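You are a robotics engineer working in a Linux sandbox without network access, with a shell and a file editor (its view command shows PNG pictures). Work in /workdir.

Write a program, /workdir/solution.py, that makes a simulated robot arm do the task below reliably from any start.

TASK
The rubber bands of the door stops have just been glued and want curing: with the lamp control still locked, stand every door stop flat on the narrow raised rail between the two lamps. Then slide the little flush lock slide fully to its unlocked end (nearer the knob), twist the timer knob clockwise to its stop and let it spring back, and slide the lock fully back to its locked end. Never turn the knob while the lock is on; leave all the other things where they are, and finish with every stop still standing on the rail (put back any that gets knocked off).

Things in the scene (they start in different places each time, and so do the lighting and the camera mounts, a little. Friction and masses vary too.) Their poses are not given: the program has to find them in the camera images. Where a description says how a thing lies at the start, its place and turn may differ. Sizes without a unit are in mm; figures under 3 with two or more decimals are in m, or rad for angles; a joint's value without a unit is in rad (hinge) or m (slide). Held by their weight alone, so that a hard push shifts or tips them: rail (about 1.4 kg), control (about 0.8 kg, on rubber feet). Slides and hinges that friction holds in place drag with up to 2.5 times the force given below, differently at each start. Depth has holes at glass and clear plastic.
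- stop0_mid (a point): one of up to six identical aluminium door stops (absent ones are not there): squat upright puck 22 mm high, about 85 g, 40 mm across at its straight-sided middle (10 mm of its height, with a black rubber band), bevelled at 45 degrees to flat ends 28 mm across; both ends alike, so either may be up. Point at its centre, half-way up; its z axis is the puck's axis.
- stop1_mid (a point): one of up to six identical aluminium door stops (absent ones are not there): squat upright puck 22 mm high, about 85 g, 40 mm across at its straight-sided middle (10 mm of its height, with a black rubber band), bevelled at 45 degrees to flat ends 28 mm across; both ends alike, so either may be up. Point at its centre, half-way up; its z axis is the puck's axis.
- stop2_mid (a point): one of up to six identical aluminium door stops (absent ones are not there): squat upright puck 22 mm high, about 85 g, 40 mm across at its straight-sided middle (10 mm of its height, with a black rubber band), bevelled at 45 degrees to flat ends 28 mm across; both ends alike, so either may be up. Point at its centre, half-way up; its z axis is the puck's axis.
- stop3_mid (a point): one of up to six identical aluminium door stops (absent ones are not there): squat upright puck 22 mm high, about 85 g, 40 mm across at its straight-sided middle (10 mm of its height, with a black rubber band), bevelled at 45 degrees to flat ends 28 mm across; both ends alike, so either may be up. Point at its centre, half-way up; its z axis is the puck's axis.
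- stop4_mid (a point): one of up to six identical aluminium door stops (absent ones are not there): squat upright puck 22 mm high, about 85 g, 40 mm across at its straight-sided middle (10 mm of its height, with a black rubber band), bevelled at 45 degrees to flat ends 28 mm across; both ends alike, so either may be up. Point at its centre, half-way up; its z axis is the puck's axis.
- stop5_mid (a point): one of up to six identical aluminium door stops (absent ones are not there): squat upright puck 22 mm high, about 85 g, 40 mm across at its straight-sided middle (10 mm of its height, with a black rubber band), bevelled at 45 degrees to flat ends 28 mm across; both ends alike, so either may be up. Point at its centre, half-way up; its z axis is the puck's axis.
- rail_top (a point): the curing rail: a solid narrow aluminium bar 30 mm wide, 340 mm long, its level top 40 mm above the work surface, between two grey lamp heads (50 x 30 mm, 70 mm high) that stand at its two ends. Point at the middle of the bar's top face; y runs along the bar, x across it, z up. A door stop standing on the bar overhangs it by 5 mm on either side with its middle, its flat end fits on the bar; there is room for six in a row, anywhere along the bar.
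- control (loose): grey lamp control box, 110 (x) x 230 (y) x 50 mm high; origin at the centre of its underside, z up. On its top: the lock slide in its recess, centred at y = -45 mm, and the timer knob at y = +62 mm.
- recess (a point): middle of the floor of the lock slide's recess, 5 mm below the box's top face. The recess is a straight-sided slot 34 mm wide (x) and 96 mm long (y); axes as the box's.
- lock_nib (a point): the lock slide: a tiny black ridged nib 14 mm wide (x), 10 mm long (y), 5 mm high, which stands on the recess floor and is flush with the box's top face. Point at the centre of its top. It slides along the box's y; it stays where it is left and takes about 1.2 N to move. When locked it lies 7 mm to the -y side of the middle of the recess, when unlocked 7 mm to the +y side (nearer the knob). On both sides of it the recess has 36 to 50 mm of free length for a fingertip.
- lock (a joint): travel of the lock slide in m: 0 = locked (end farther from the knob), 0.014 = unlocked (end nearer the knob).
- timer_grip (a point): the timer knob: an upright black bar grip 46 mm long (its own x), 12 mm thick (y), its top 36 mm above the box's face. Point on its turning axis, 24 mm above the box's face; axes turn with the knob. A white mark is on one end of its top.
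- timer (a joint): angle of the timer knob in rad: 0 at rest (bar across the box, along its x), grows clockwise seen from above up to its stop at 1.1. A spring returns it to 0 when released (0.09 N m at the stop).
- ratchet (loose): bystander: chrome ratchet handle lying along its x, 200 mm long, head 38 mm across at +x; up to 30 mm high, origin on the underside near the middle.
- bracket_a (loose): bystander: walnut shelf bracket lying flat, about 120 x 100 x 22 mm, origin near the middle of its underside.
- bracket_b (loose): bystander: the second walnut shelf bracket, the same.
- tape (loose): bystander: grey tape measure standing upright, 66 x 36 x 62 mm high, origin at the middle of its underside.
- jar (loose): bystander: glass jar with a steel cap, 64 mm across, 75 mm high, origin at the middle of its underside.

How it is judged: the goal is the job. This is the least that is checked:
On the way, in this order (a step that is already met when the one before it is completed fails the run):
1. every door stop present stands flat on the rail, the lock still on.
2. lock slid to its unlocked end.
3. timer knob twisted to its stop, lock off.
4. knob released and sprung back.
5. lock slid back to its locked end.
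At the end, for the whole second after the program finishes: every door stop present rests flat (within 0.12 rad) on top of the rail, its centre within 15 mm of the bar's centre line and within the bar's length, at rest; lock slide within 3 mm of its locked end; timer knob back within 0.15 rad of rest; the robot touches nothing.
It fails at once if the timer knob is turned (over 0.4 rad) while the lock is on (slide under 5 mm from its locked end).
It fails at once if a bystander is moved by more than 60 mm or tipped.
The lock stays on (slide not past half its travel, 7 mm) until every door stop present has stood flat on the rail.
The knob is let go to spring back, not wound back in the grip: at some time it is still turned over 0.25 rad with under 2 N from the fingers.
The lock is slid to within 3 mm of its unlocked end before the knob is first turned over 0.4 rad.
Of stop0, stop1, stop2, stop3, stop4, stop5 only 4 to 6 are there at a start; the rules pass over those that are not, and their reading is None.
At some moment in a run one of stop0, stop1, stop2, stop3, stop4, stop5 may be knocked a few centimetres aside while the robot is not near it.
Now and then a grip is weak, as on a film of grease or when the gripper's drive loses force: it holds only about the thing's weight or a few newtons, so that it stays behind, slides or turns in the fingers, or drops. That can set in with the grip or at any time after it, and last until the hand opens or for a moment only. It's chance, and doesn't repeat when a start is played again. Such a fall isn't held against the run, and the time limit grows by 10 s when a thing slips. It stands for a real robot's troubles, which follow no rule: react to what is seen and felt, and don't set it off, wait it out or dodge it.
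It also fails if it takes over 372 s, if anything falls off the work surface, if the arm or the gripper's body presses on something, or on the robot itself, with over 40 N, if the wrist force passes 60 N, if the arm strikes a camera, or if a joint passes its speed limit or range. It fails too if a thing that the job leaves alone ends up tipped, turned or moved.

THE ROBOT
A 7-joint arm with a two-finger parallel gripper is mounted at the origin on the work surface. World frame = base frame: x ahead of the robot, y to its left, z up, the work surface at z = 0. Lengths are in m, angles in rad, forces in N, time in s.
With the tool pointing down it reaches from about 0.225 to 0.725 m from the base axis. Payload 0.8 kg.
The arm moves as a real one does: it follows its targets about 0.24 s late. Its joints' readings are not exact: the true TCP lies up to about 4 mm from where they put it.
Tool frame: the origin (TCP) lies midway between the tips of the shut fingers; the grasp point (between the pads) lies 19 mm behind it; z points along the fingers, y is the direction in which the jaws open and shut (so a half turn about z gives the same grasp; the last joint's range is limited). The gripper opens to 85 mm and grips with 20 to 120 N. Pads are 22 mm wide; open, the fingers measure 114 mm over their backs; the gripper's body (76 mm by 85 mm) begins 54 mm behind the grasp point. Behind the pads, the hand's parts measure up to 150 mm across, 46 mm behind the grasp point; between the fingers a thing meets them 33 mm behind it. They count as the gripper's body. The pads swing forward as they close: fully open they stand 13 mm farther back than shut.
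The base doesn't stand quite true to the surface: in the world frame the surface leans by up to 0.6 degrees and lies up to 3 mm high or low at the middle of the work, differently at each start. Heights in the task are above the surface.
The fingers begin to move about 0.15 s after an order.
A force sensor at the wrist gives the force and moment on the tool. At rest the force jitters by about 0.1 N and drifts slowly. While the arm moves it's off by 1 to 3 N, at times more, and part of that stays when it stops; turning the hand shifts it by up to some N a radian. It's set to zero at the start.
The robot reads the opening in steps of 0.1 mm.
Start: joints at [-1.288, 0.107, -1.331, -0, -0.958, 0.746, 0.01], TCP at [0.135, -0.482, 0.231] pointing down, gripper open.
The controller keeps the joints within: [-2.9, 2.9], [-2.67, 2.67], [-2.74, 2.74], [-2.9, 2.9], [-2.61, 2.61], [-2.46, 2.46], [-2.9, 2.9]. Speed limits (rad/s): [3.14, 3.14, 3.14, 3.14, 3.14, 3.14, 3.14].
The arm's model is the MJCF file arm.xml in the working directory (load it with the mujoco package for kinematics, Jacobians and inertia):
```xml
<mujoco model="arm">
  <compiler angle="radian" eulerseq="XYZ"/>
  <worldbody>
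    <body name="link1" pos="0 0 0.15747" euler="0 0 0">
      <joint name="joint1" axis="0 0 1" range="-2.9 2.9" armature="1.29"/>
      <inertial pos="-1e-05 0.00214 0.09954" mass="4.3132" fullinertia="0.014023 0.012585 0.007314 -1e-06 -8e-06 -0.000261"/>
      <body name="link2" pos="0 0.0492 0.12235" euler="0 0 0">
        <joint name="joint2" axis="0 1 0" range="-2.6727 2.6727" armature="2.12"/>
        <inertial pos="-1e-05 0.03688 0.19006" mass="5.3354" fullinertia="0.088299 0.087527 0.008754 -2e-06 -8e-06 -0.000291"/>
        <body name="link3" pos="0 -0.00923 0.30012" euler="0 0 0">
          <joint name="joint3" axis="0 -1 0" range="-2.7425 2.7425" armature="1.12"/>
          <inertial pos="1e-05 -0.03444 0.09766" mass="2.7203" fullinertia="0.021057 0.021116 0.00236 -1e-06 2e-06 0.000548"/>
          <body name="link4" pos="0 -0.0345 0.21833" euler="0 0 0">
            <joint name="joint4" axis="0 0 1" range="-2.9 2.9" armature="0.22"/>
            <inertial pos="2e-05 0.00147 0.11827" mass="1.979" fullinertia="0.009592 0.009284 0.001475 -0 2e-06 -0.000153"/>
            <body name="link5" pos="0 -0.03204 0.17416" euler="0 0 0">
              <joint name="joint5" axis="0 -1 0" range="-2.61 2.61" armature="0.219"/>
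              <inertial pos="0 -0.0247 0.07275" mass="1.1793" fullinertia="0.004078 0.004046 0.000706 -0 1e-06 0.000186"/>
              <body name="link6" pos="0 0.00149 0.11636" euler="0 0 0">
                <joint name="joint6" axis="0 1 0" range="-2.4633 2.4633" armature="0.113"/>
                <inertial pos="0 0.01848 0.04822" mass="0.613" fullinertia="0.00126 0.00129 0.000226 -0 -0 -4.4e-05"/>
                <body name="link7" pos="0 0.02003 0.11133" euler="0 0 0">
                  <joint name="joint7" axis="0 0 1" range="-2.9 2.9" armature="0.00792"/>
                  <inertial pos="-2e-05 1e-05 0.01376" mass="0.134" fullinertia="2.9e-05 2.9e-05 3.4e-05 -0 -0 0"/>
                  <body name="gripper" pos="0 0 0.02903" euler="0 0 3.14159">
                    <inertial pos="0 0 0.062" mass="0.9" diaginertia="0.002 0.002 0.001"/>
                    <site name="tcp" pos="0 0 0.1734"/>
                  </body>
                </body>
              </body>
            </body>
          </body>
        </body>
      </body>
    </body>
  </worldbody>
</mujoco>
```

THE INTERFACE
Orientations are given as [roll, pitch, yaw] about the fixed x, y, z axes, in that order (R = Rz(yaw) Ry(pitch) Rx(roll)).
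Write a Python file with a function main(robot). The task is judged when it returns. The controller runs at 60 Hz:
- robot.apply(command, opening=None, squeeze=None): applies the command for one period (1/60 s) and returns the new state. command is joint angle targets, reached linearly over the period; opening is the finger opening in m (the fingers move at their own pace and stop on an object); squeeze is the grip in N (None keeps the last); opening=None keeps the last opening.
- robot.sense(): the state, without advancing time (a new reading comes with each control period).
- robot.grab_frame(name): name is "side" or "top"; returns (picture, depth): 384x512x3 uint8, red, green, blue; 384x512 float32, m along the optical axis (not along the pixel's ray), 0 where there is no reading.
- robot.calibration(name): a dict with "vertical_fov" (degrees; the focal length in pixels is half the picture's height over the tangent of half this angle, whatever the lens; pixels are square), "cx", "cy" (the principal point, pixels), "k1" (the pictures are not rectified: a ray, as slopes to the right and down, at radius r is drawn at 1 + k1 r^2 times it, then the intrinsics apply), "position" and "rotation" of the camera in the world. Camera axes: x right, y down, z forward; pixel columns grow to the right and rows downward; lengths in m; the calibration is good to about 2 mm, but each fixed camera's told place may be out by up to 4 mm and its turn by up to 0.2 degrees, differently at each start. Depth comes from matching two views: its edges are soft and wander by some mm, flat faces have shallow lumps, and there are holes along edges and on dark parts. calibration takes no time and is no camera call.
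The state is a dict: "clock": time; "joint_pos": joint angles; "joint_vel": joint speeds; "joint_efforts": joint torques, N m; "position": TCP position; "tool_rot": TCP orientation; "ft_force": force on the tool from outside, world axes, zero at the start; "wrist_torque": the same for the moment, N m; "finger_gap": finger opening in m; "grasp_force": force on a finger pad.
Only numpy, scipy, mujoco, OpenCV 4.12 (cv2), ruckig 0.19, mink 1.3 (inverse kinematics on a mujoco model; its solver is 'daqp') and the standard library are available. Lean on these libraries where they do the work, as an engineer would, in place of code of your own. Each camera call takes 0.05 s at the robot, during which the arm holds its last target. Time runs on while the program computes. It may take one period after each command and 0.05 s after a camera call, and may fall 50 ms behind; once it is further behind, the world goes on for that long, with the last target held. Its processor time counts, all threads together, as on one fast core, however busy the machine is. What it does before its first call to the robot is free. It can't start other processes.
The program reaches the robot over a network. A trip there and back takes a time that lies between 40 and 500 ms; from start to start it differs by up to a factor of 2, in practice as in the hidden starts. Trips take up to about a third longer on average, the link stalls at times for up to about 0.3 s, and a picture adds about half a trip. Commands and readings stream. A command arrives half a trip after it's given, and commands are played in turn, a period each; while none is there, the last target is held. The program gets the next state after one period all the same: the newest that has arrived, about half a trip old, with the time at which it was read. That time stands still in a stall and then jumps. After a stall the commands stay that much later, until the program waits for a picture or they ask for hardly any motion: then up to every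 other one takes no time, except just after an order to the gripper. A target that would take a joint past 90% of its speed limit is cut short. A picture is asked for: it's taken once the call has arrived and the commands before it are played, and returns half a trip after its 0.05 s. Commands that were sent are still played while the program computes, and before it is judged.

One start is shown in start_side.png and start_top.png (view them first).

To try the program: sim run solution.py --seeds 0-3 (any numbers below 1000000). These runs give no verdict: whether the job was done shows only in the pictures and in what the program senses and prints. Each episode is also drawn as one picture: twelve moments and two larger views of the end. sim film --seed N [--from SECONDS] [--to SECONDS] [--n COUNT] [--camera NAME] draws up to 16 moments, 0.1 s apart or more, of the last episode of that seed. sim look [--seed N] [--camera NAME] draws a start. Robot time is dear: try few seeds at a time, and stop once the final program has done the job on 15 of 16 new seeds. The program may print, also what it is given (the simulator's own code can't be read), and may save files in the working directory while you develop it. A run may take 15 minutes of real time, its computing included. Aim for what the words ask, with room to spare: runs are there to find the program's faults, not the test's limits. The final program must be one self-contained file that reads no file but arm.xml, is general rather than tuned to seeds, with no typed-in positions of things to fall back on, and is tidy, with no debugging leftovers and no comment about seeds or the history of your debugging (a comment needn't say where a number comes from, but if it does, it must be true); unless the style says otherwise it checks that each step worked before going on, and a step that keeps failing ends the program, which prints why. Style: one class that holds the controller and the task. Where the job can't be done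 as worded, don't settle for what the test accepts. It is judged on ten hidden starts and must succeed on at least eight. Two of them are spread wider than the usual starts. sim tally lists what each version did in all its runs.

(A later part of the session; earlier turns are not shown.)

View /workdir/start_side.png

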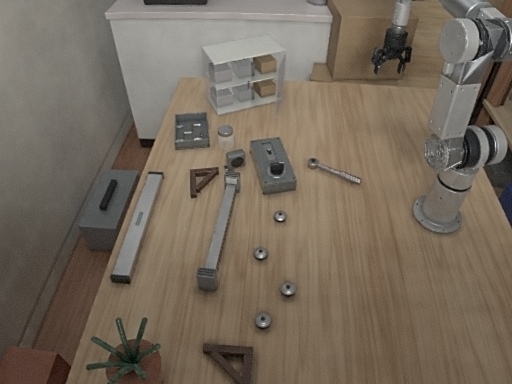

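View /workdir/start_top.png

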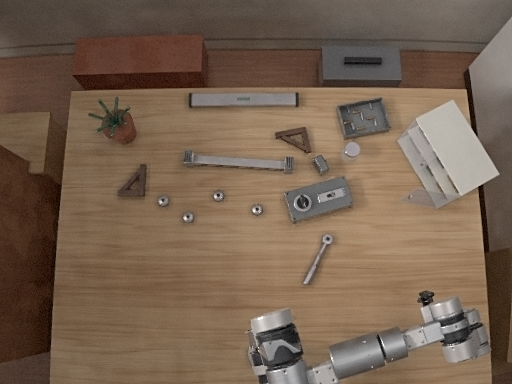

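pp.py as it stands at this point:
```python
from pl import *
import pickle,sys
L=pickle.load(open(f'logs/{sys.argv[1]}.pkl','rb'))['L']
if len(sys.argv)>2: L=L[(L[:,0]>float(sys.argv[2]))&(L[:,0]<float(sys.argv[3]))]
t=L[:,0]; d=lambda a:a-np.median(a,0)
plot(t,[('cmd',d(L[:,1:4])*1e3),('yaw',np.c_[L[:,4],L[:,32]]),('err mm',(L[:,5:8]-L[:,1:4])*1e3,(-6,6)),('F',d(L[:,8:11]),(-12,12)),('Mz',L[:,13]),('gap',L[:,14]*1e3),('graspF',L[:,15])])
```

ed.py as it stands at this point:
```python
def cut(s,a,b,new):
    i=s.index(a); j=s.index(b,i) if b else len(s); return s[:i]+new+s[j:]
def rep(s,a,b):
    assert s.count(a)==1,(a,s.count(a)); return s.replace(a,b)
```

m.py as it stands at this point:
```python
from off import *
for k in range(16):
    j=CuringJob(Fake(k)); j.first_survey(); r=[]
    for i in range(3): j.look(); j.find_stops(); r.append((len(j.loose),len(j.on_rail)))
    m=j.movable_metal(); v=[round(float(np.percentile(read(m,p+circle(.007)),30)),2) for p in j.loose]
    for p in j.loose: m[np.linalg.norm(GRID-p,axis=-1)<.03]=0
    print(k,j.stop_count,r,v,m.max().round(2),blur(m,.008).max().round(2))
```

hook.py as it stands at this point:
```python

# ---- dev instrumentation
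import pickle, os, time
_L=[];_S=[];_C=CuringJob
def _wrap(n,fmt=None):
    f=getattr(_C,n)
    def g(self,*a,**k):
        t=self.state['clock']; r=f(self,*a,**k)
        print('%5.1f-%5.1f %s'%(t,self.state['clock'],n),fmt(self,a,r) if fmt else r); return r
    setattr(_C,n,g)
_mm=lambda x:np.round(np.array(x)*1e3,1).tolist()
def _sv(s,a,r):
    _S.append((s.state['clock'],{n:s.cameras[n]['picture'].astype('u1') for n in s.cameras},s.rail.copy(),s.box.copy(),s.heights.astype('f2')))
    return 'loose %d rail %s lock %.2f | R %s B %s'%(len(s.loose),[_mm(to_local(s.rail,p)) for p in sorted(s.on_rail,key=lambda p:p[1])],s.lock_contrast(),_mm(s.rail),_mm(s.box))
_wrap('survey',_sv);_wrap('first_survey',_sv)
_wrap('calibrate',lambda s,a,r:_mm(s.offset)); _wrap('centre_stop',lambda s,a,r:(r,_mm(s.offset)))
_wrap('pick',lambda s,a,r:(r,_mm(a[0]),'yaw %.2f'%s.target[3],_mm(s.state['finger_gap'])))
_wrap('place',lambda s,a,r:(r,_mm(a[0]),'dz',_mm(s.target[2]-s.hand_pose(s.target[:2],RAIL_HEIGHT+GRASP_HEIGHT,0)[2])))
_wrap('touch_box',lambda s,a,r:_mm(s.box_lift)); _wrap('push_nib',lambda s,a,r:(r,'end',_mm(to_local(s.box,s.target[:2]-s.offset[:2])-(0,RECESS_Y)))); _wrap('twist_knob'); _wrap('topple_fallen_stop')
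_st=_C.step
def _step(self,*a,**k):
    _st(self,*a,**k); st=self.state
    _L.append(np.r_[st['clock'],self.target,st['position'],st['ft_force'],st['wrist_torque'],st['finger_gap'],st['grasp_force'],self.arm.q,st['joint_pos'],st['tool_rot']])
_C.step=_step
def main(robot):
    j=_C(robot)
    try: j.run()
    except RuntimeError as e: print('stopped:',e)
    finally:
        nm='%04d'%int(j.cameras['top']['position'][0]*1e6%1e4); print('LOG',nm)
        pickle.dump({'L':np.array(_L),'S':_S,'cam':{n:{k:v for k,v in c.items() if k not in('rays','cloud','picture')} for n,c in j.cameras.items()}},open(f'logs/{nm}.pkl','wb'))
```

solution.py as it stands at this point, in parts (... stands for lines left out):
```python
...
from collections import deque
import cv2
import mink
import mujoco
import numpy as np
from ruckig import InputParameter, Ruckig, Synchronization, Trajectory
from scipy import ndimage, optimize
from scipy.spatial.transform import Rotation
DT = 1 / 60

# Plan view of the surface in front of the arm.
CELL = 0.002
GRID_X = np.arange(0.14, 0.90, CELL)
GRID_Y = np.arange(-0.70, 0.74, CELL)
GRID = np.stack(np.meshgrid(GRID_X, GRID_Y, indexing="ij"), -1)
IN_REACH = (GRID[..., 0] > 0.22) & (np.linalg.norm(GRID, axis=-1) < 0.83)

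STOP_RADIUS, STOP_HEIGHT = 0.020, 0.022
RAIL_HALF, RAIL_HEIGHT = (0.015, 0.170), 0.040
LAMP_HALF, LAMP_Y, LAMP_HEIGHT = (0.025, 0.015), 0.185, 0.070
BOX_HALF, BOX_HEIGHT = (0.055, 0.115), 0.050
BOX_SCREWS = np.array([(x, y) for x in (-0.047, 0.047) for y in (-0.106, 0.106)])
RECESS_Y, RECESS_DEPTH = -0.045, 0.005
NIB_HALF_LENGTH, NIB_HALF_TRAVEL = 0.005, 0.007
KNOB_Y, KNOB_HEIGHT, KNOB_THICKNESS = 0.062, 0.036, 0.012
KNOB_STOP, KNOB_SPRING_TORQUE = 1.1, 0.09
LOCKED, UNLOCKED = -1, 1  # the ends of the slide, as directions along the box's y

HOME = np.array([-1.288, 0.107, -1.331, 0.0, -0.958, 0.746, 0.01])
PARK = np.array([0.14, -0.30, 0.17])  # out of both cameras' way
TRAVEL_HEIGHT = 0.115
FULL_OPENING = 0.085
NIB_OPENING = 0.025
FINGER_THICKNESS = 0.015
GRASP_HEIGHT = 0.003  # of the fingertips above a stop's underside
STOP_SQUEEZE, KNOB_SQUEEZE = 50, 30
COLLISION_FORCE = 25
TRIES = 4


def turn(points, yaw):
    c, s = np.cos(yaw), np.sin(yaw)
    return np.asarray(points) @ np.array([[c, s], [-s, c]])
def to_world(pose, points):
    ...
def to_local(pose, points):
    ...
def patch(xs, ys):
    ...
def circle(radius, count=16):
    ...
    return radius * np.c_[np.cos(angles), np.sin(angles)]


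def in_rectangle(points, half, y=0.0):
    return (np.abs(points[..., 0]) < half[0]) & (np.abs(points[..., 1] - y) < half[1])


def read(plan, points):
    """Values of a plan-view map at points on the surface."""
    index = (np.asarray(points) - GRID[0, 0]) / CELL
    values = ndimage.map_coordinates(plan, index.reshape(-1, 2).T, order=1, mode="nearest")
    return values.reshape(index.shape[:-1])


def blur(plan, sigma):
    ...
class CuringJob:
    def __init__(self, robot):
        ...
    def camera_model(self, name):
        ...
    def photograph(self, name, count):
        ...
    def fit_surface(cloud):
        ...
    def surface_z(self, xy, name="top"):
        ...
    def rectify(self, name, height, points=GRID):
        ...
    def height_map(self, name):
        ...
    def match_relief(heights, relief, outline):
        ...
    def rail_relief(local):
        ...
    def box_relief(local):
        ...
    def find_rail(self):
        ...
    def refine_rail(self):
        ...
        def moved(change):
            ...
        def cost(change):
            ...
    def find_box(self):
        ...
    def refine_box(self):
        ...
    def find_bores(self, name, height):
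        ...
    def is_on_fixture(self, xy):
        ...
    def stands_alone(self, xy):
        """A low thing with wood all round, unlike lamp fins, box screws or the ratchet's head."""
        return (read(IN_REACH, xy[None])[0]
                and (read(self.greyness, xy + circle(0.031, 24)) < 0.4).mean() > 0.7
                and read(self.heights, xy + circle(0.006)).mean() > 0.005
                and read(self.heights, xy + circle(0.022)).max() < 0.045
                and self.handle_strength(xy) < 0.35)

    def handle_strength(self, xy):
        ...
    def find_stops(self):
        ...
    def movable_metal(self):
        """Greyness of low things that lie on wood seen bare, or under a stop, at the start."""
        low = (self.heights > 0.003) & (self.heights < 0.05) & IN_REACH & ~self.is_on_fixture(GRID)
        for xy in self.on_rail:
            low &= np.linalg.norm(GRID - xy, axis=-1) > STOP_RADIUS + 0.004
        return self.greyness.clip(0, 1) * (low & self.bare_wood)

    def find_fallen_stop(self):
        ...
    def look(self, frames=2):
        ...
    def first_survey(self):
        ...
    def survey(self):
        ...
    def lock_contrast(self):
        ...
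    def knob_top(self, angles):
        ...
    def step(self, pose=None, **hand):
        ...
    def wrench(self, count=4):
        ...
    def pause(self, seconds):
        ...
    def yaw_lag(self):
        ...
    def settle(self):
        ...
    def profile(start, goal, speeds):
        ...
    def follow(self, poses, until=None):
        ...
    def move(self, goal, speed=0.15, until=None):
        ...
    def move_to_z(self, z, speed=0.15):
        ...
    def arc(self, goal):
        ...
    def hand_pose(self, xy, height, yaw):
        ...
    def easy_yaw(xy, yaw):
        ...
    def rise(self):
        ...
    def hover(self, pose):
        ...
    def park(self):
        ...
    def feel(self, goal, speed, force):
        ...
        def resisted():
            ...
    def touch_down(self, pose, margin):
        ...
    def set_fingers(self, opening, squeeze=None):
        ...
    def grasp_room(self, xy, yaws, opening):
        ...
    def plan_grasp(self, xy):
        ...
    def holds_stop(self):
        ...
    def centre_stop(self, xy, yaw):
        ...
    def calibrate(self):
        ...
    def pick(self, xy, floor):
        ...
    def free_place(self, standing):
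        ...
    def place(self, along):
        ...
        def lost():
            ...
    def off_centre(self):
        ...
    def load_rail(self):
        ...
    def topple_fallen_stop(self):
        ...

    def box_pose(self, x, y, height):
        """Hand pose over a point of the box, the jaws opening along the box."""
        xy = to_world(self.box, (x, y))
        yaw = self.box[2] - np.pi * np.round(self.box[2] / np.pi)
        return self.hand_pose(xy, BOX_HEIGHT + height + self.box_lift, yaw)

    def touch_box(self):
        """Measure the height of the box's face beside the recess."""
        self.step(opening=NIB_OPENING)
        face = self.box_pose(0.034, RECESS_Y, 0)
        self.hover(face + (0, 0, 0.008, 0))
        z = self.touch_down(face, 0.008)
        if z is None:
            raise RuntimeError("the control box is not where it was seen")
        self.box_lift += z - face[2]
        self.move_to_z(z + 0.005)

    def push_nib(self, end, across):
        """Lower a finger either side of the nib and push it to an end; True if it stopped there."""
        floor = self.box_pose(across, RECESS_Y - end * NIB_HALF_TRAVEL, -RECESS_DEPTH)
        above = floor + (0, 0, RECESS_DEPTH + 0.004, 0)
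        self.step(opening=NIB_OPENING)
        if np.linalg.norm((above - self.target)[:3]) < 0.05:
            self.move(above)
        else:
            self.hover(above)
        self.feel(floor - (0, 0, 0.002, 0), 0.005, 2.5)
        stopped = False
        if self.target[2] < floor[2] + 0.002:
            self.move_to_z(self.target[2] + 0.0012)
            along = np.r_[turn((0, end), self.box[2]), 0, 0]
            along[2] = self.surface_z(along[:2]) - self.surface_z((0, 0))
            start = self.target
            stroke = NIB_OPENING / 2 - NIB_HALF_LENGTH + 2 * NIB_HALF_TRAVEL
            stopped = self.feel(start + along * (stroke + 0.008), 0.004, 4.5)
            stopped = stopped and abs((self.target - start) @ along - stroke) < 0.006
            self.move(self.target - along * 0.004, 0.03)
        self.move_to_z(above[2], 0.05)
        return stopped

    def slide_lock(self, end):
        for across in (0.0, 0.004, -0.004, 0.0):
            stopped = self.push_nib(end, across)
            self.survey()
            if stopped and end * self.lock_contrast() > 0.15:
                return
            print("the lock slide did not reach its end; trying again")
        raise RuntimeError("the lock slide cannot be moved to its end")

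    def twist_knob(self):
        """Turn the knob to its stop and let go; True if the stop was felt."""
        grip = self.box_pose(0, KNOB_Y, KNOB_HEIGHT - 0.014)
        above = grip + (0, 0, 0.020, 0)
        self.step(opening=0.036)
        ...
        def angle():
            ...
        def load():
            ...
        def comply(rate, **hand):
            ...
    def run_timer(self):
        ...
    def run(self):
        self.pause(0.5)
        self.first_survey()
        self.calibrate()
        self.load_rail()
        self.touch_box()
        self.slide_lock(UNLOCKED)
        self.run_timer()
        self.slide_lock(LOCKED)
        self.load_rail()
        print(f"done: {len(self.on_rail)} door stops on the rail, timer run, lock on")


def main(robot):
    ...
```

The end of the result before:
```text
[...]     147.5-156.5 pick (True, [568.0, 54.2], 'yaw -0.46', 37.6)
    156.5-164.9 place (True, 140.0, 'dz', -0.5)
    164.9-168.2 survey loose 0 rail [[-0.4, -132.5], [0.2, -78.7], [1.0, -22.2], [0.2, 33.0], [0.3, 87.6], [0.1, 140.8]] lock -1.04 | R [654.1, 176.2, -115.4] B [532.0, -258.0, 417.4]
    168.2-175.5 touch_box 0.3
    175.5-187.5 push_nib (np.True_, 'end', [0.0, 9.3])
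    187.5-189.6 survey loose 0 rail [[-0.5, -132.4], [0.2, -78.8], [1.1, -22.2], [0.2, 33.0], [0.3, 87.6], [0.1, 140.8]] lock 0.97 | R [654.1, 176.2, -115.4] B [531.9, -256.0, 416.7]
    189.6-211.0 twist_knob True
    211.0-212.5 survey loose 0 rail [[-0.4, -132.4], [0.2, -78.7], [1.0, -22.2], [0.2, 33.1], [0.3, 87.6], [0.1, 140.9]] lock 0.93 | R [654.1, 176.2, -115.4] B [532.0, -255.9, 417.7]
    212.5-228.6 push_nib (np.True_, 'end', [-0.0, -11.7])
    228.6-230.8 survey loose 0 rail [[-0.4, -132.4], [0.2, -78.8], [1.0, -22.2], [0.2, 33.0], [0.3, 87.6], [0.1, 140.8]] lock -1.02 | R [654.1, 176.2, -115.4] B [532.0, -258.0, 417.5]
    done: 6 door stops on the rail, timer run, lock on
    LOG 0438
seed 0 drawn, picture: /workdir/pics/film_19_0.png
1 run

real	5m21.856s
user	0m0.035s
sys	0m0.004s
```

```bash
cd /workdir; python pp.py 0438 176 188; cp pics/p.png pics/a.png; python pp.py 0438 195 210
```

View /workdir/pics/a.png

View /workdir/pics/p.png

View /workdir/pics/film_19_0.png

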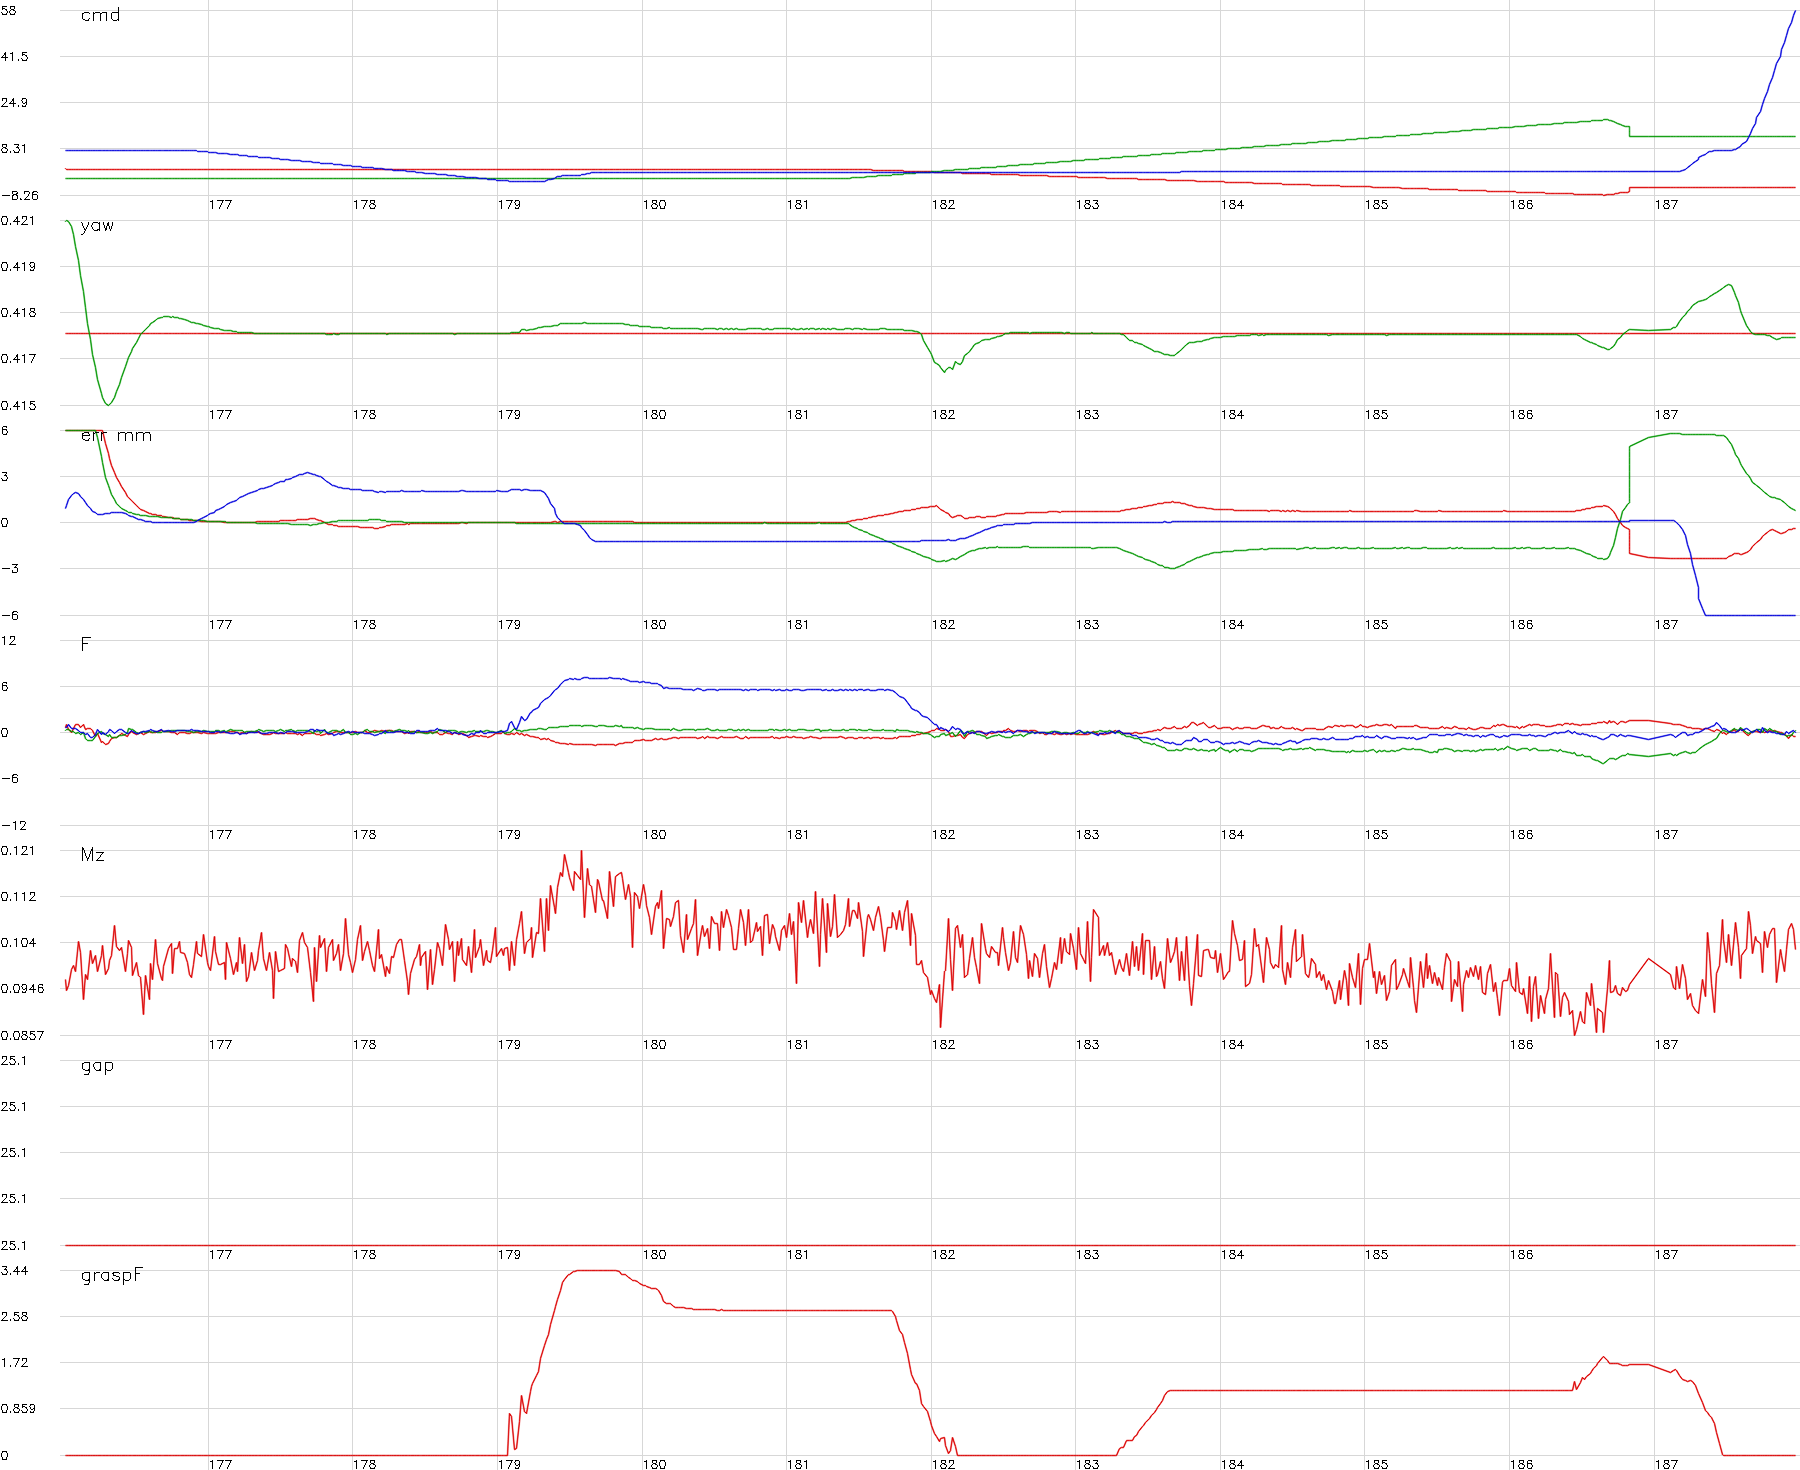

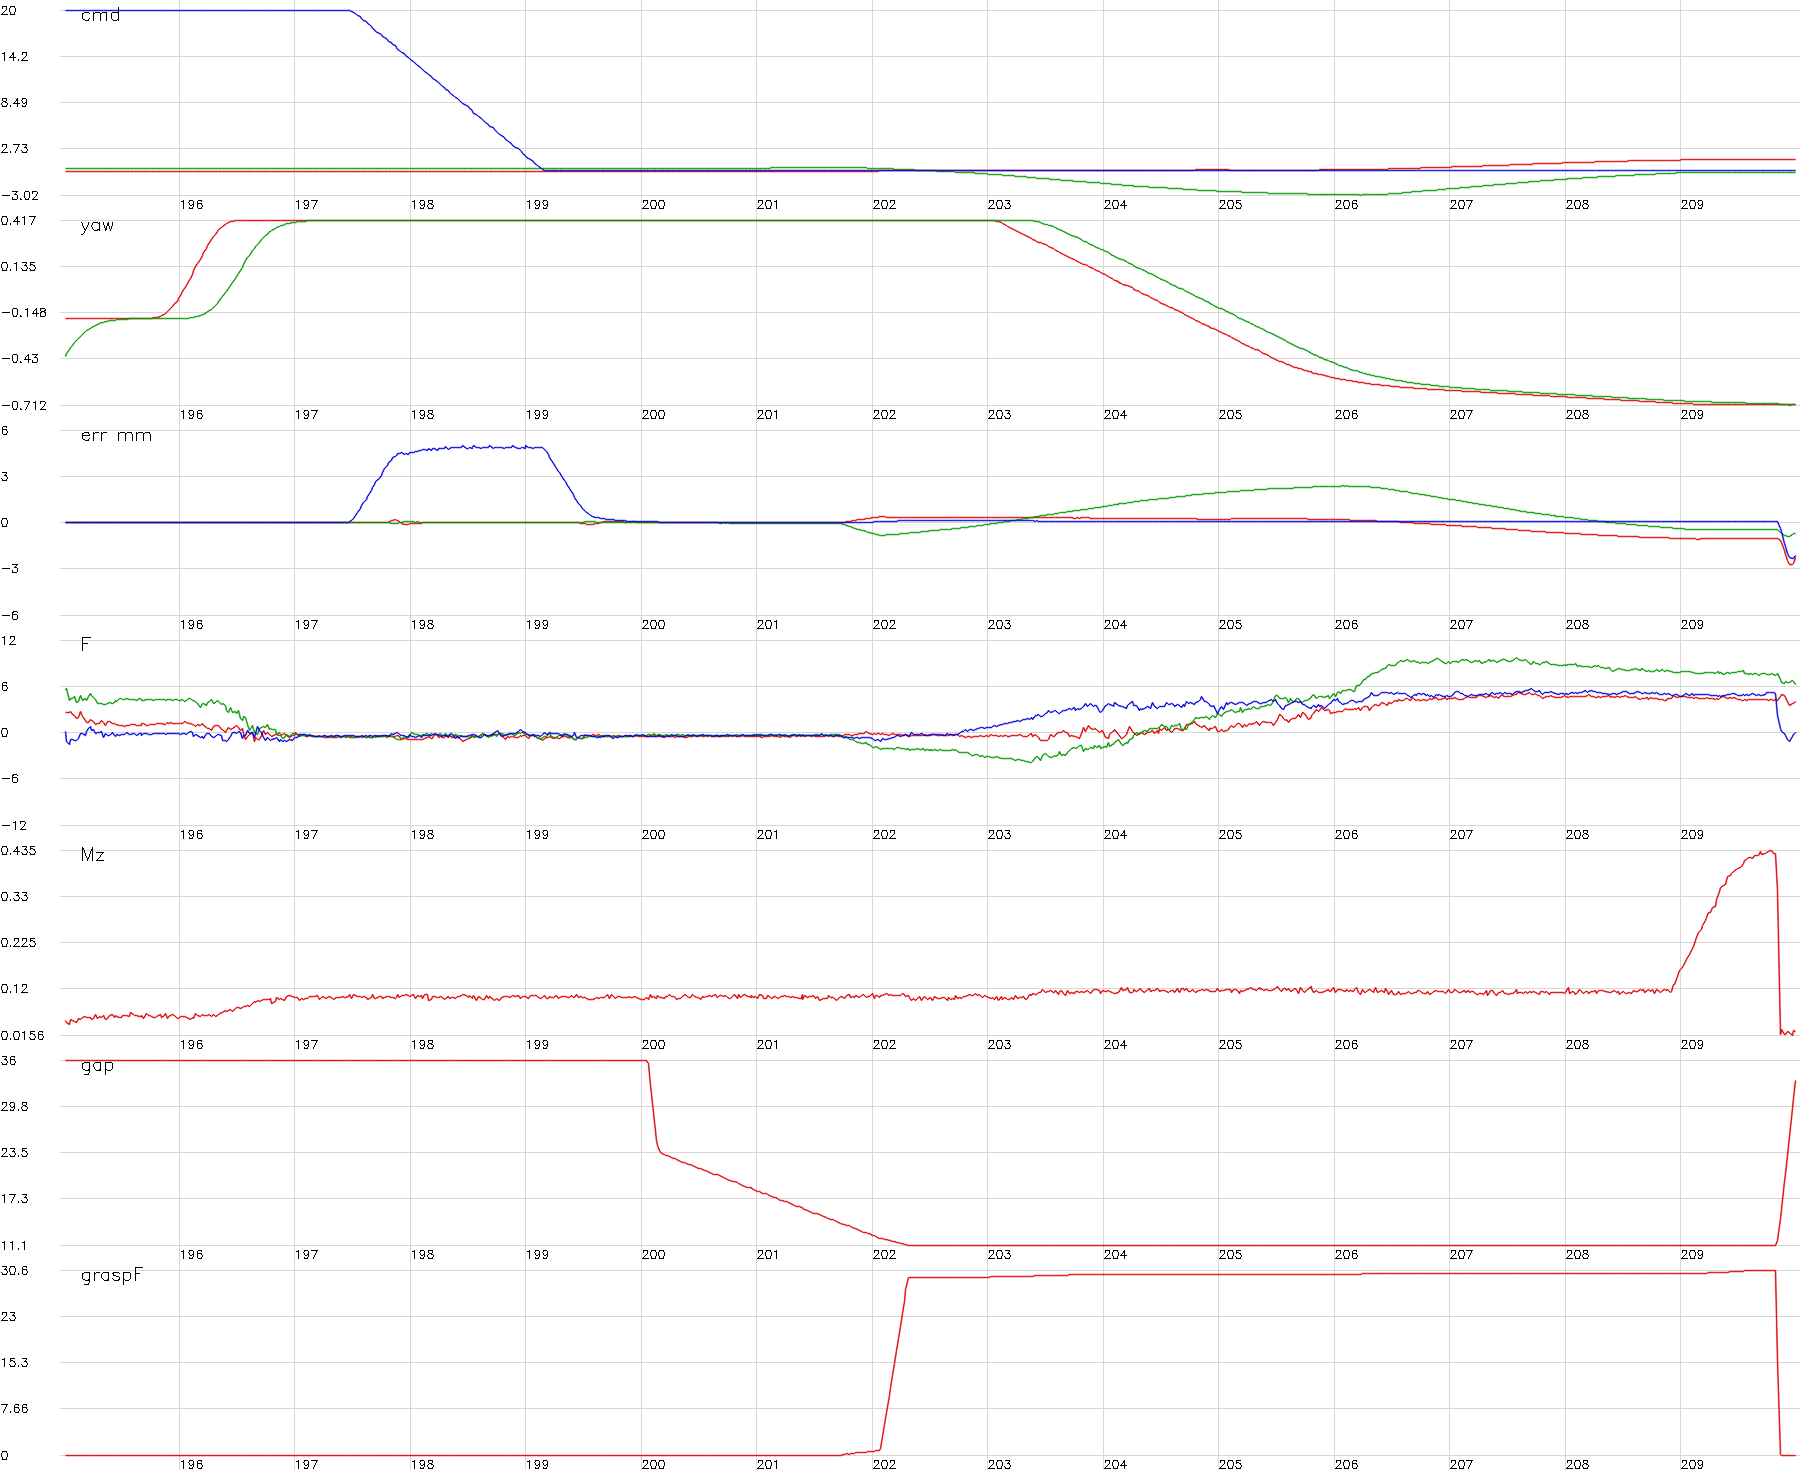

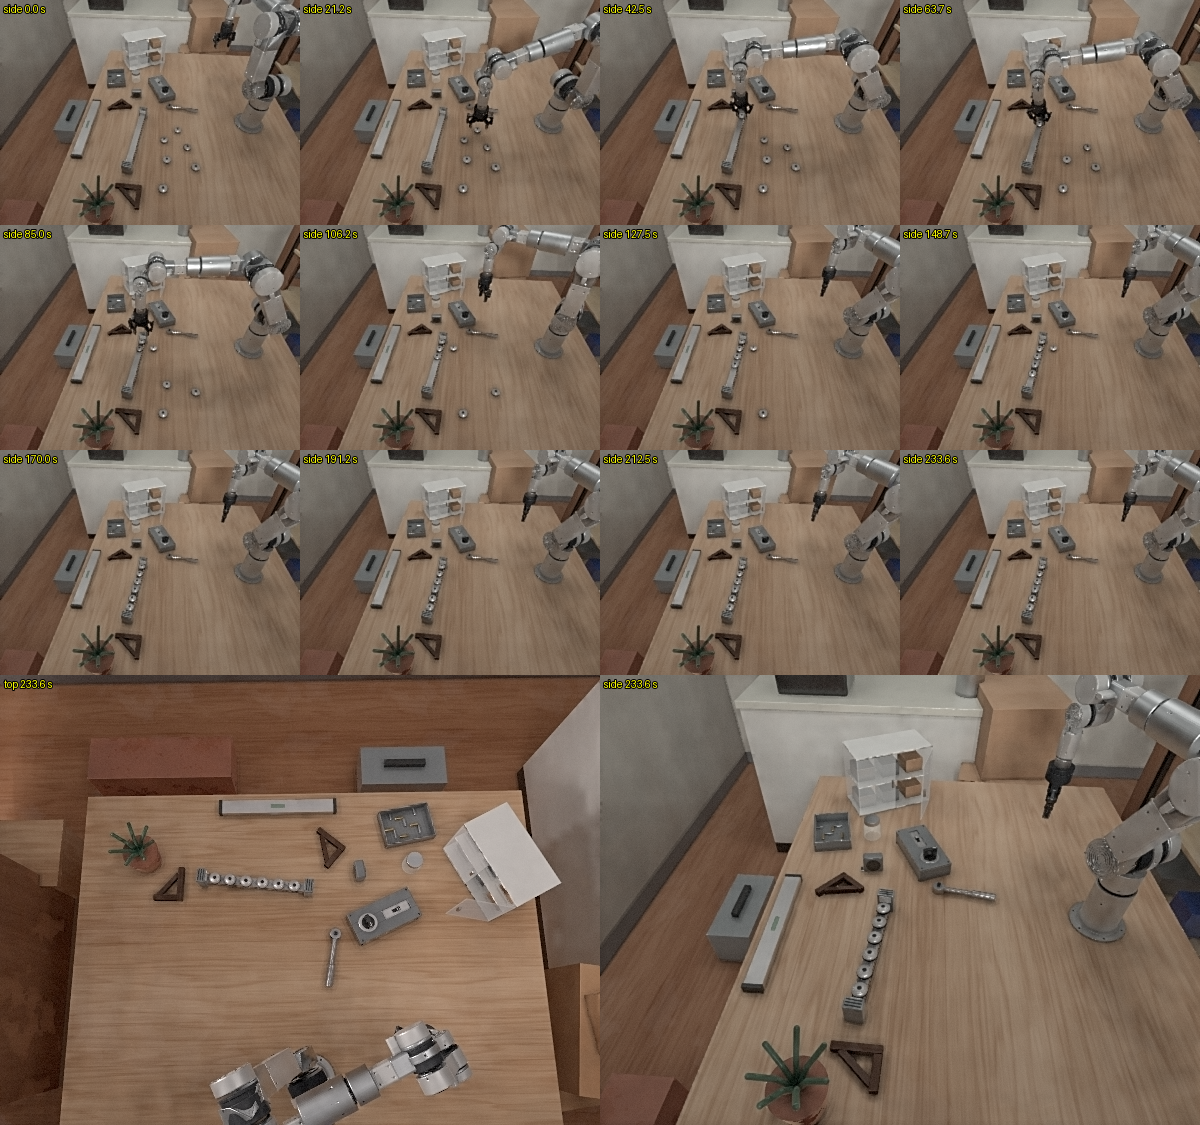

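```bash
cd /workdir; python - <<'E'
from ed import *
s=open('solution.py').read()
s=rep(s,"IN_REACH = (GRID[..., 0] > 0.22) & (np.linalg.norm(GRID, axis=-1) < 0.83)\n","")
s=rep(s,"def read(plan","def in_reach(points):\n    return (points[..., 0] > 0.22) & (np.linalg.norm(points, axis=-1) < 0.83)\n\n\ndef read(plan")
s=rep(s,"read(IN_REACH, xy[None])[0]","in_reach(xy)")
s=rep(s,"        low = (self.heights > 0.003) & (self.heights < 0.05) & IN_REACH & ~self.is_on_fixture(GRID)\n","        low = (self.heights > 0.003) & (self.heights < 0.05)\n        low &= in_reach(GRID) & ~self.is_on_fixture(GRID)\n")
s=rep(s,"self.greyness.clip(0, 1) * (low & self.bare_wood)","self.greyness.clip(0, 1) * (low & self.bare_wood & (self.greyness > 0.35))")
s=cut(s,"    def touch_box","    def slide_lock",'''    def push_nib(self, end, across):
        """Slide the nib to an end under the shut fingertips; True if the end was felt.

        The nib can drag nearly as hard as the box grips the surface, so a push from the side
        might only shift the box. Pressing on the nib's ridged top holds the box down as well.
        """
        nib = self.box_pose(across, RECESS_Y - end * NIB_HALF_TRAVEL, 0)
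        self.step(opening=0.0)
        self.hover(nib + (0, 0, 0.007, 0))
        self.settle()
        free = self.wrench(10)[:3]
        z = self.touch_down(nib, 0.007)
        if z is None:
            return False
        self.box_lift += z - nib[2]
        start = self.target
        along = np.r_[turn((0, end), self.box[2]), 0]
        stopped = False
        while not stopped and (self.target - start)[:3] @ along < 2 * NIB_HALF_TRAVEL + 0.012:
            force = self.wrench()[:3] - free
            speed = 0.004 if force[2] > NIB_PRESS / 2 or self.target[2] < z - 0.005 else 0.0
            sink = np.clip(0.0003 * (NIB_PRESS - force[2]), -0.004, 0.004)
            pose = self.target + DT * np.r_[speed * along[:2], -sink, 0]
            pose[2] = max(pose[2], z - 0.007)
            self.step(pose)
            stopped = -force @ along > NIB_END_FORCE
        travel = (self.state["position"] - start[:3]) @ along
        self.move(np.r_[self.state["position"][:2], self.target[2:]], 0.03)
        self.move_to_z(z + 0.01, 0.05)
        return stopped

''')
s=rep(s,"NIB_OPENING = 0.025\n","")
s=rep(s,"COLLISION_FORCE = 25","NIB_PRESS, NIB_END_FORCE = 15, 6\nCOLLISION_FORCE = 25")
s=rep(s,"        self.touch_box()\n","")
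open('solution.py','w').write(s)
h=open('hook.py').read().replace("_wrap('touch_box',lambda s,a,r:_mm(s.box_lift)); ","").replace("(r,'end',","(r,_mm(s.box_lift),'end',")
open('hook.py','w').write(h)
E
python m.py | cut -c1-120
cat > boxonly.py <<'E'
def _run(self):
    self.pause(.5); self.first_survey(); self.calibrate()
    for e in (1,-1):
        self.push_nib(e,0); self.survey()
_C.run=_run
E
cat solution.py hook.py boxonly.py > dev.py; time sim run dev.py --seeds 0-1
```

```text
0 6 [(6, 0), (6, 0), (6, 0)] [0.77, 0.79, 0.79, 0.78, 0.81, 0.71] 0.0 0.0
1 5 [(5, 0), (5, 0), (5, 0)] [0.76, 0.82, 0.8, 0.83, 0.67] 0.45 0.04
2 6 [(6, 0), (6, 0), (6, 0)] [0.82, 0.83, 0.82, 0.81, 0.8, 0.82] 0.46 0.02
3 4 [(4, 0), (4, 0), (4, 0)] [0.84, 0.82, 0.83, 0.78] 0.37 0.0
4 6 [(6, 0), (6, 0), (6, 0)] [0.75, 0.8, 0.78, 0.81, 0.73, 0.73] 0.38 0.0
5 4 [(4, 0), (4, 0), (4, 0)] [0.88, 0.76, 0.86, 0.85] 0.36 0.01
6 6 [(6, 0), (6, 0), (6, 0)] [0.71, 0.69, 0.68, 0.64, 0.68, 0.72] 0.0 0.0
7 5 [(5, 0), (5, 0), (5, 0)] [0.87, 0.87, 0.82, 0.89, 0.83] 0.35 0.0
8 4 [(4, 0), (4, 0), (4, 0)] [0.81, 0.81, 0.78, 0.84] 1.0 0.01
9 4 [(4, 0), (4, 0), (4, 0)] [0.72, 0.69, 0.72, 0.74] 0.4 0.02
10 5 [(5, 0), (5, 0), (5, 0)] [0.76, 0.81, 0.76, 0.8, 0.81] 0.0 0.0
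11 4 [(4, 0), (4, 0), (4, 0)] [0.75, 0.68, 0.72, 0.74] 0.38 0.02
12 5 [(5, 0), (5, 0), (5, 0)] [0.84, 0.87, 0.84, 0.81, 0.87] 0.41 0.04
13 4 [(4, 0), (4, 0), (4, 0)] [0.8, 0.8, 0.78, 0.81] 0.37 0.03
14 4 [(4, 0), (4, 0), (4, 0)] [0.88, 0.81, 0.86, 0.87] 0.37 0.02
15 4 [(4, 0), (4, 0), (4, 0)] [0.65, 0.72, 0.73, 0.73] 0.0 0.0
seed 0: ran (61.48 s, 1.84 s of it while the program computed)
  peaks (forces smoothed over 0.04 s; joint_speed as a share of its limit): {'wrist_N': 18.77, 'joint_speed': 0.48}
  printed:
      0.4-  0.4 first_survey loose 6 rail [] lock -1.06 | R [654.1, 176.2, -117.3] B [532.0, -258.0, 417.4]
      0.4- 23.6 centre_stop (True, [-3.2, -1.6, 2.1])
     23.6- 26.9 survey loose 6 rail [] lock -1.08 | R [654.1, 176.2, -117.3] B [532.0, -257.9, 417.6]
      0.4- 26.9 calibrate [-1.9, -0.7, 2.1]
     26.9- 42.1 push_nib (np.False_, 0.5, 'end', [0.2, 6.8])
     42.1- 44.2 survey loose 6 rail [] lock 1.08 | R [654.1, 176.2, -117.6] B [532.0, -257.9, 417.4]
     44.2- 56.6 push_nib (np.True_, 0.5, 'end', [0.0, -5.8])
     56.6- 58.7 survey loose 6 rail [] lock -0.89 | R [654.1, 176.2, -117.3] B [532.0, -258.0, 417.7]
    LOG 0438
seed 1: ran (61.77 s, 1.71 s of it while the program computed)
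  peaks (forces smoothed over 0.04 s; joint_speed as a share of its limit): {'wrist_N': 18.29, 'joint_speed': 0.48}
  printed:
      0.4-  0.4 first_survey loose 5 rail [] lock -1.01 | R [697.5, 47.3, 109.0] B [568.0, -327.4, -28.3]
      0.4- 23.1 centre_stop (True, [3.2, -3.7, -0.3])
     23.1- 26.3 survey loose 5 rail [] lock -0.97 | R [697.5, 47.3, 109.0] B [568.0, -327.4, -28.3]
      0.4- 26.3 calibrate [8.0, -5.0, -0.3]
     26.3- 41.4 push_nib (np.True_, 0.0, 'end', [0.3, 6.8])
     41.4- 43.7 survey loose 5 rail [] lock 0.92 | R [697.5, 47.3, 109.1] B [568.0, -327.4, -28.3]
     43.7- 56.9 push_nib (np.True_, 0.1, 'end', [0.0, -7.3])
     56.9- 59.2 survey loose 5 rail [] lock -0.71 | R [697.5, 47.3, 109.0] B [568.0, -327.4, -28.3]
    LOG 8443
seed 0 drawn, picture: /workdir/pics/film_21_0.png
seed 1 drawn, picture: /workdir/pics/film_21_1.png
2 run

real	1m22.456s
user	0m0.029s
sys	0m0.007s
```

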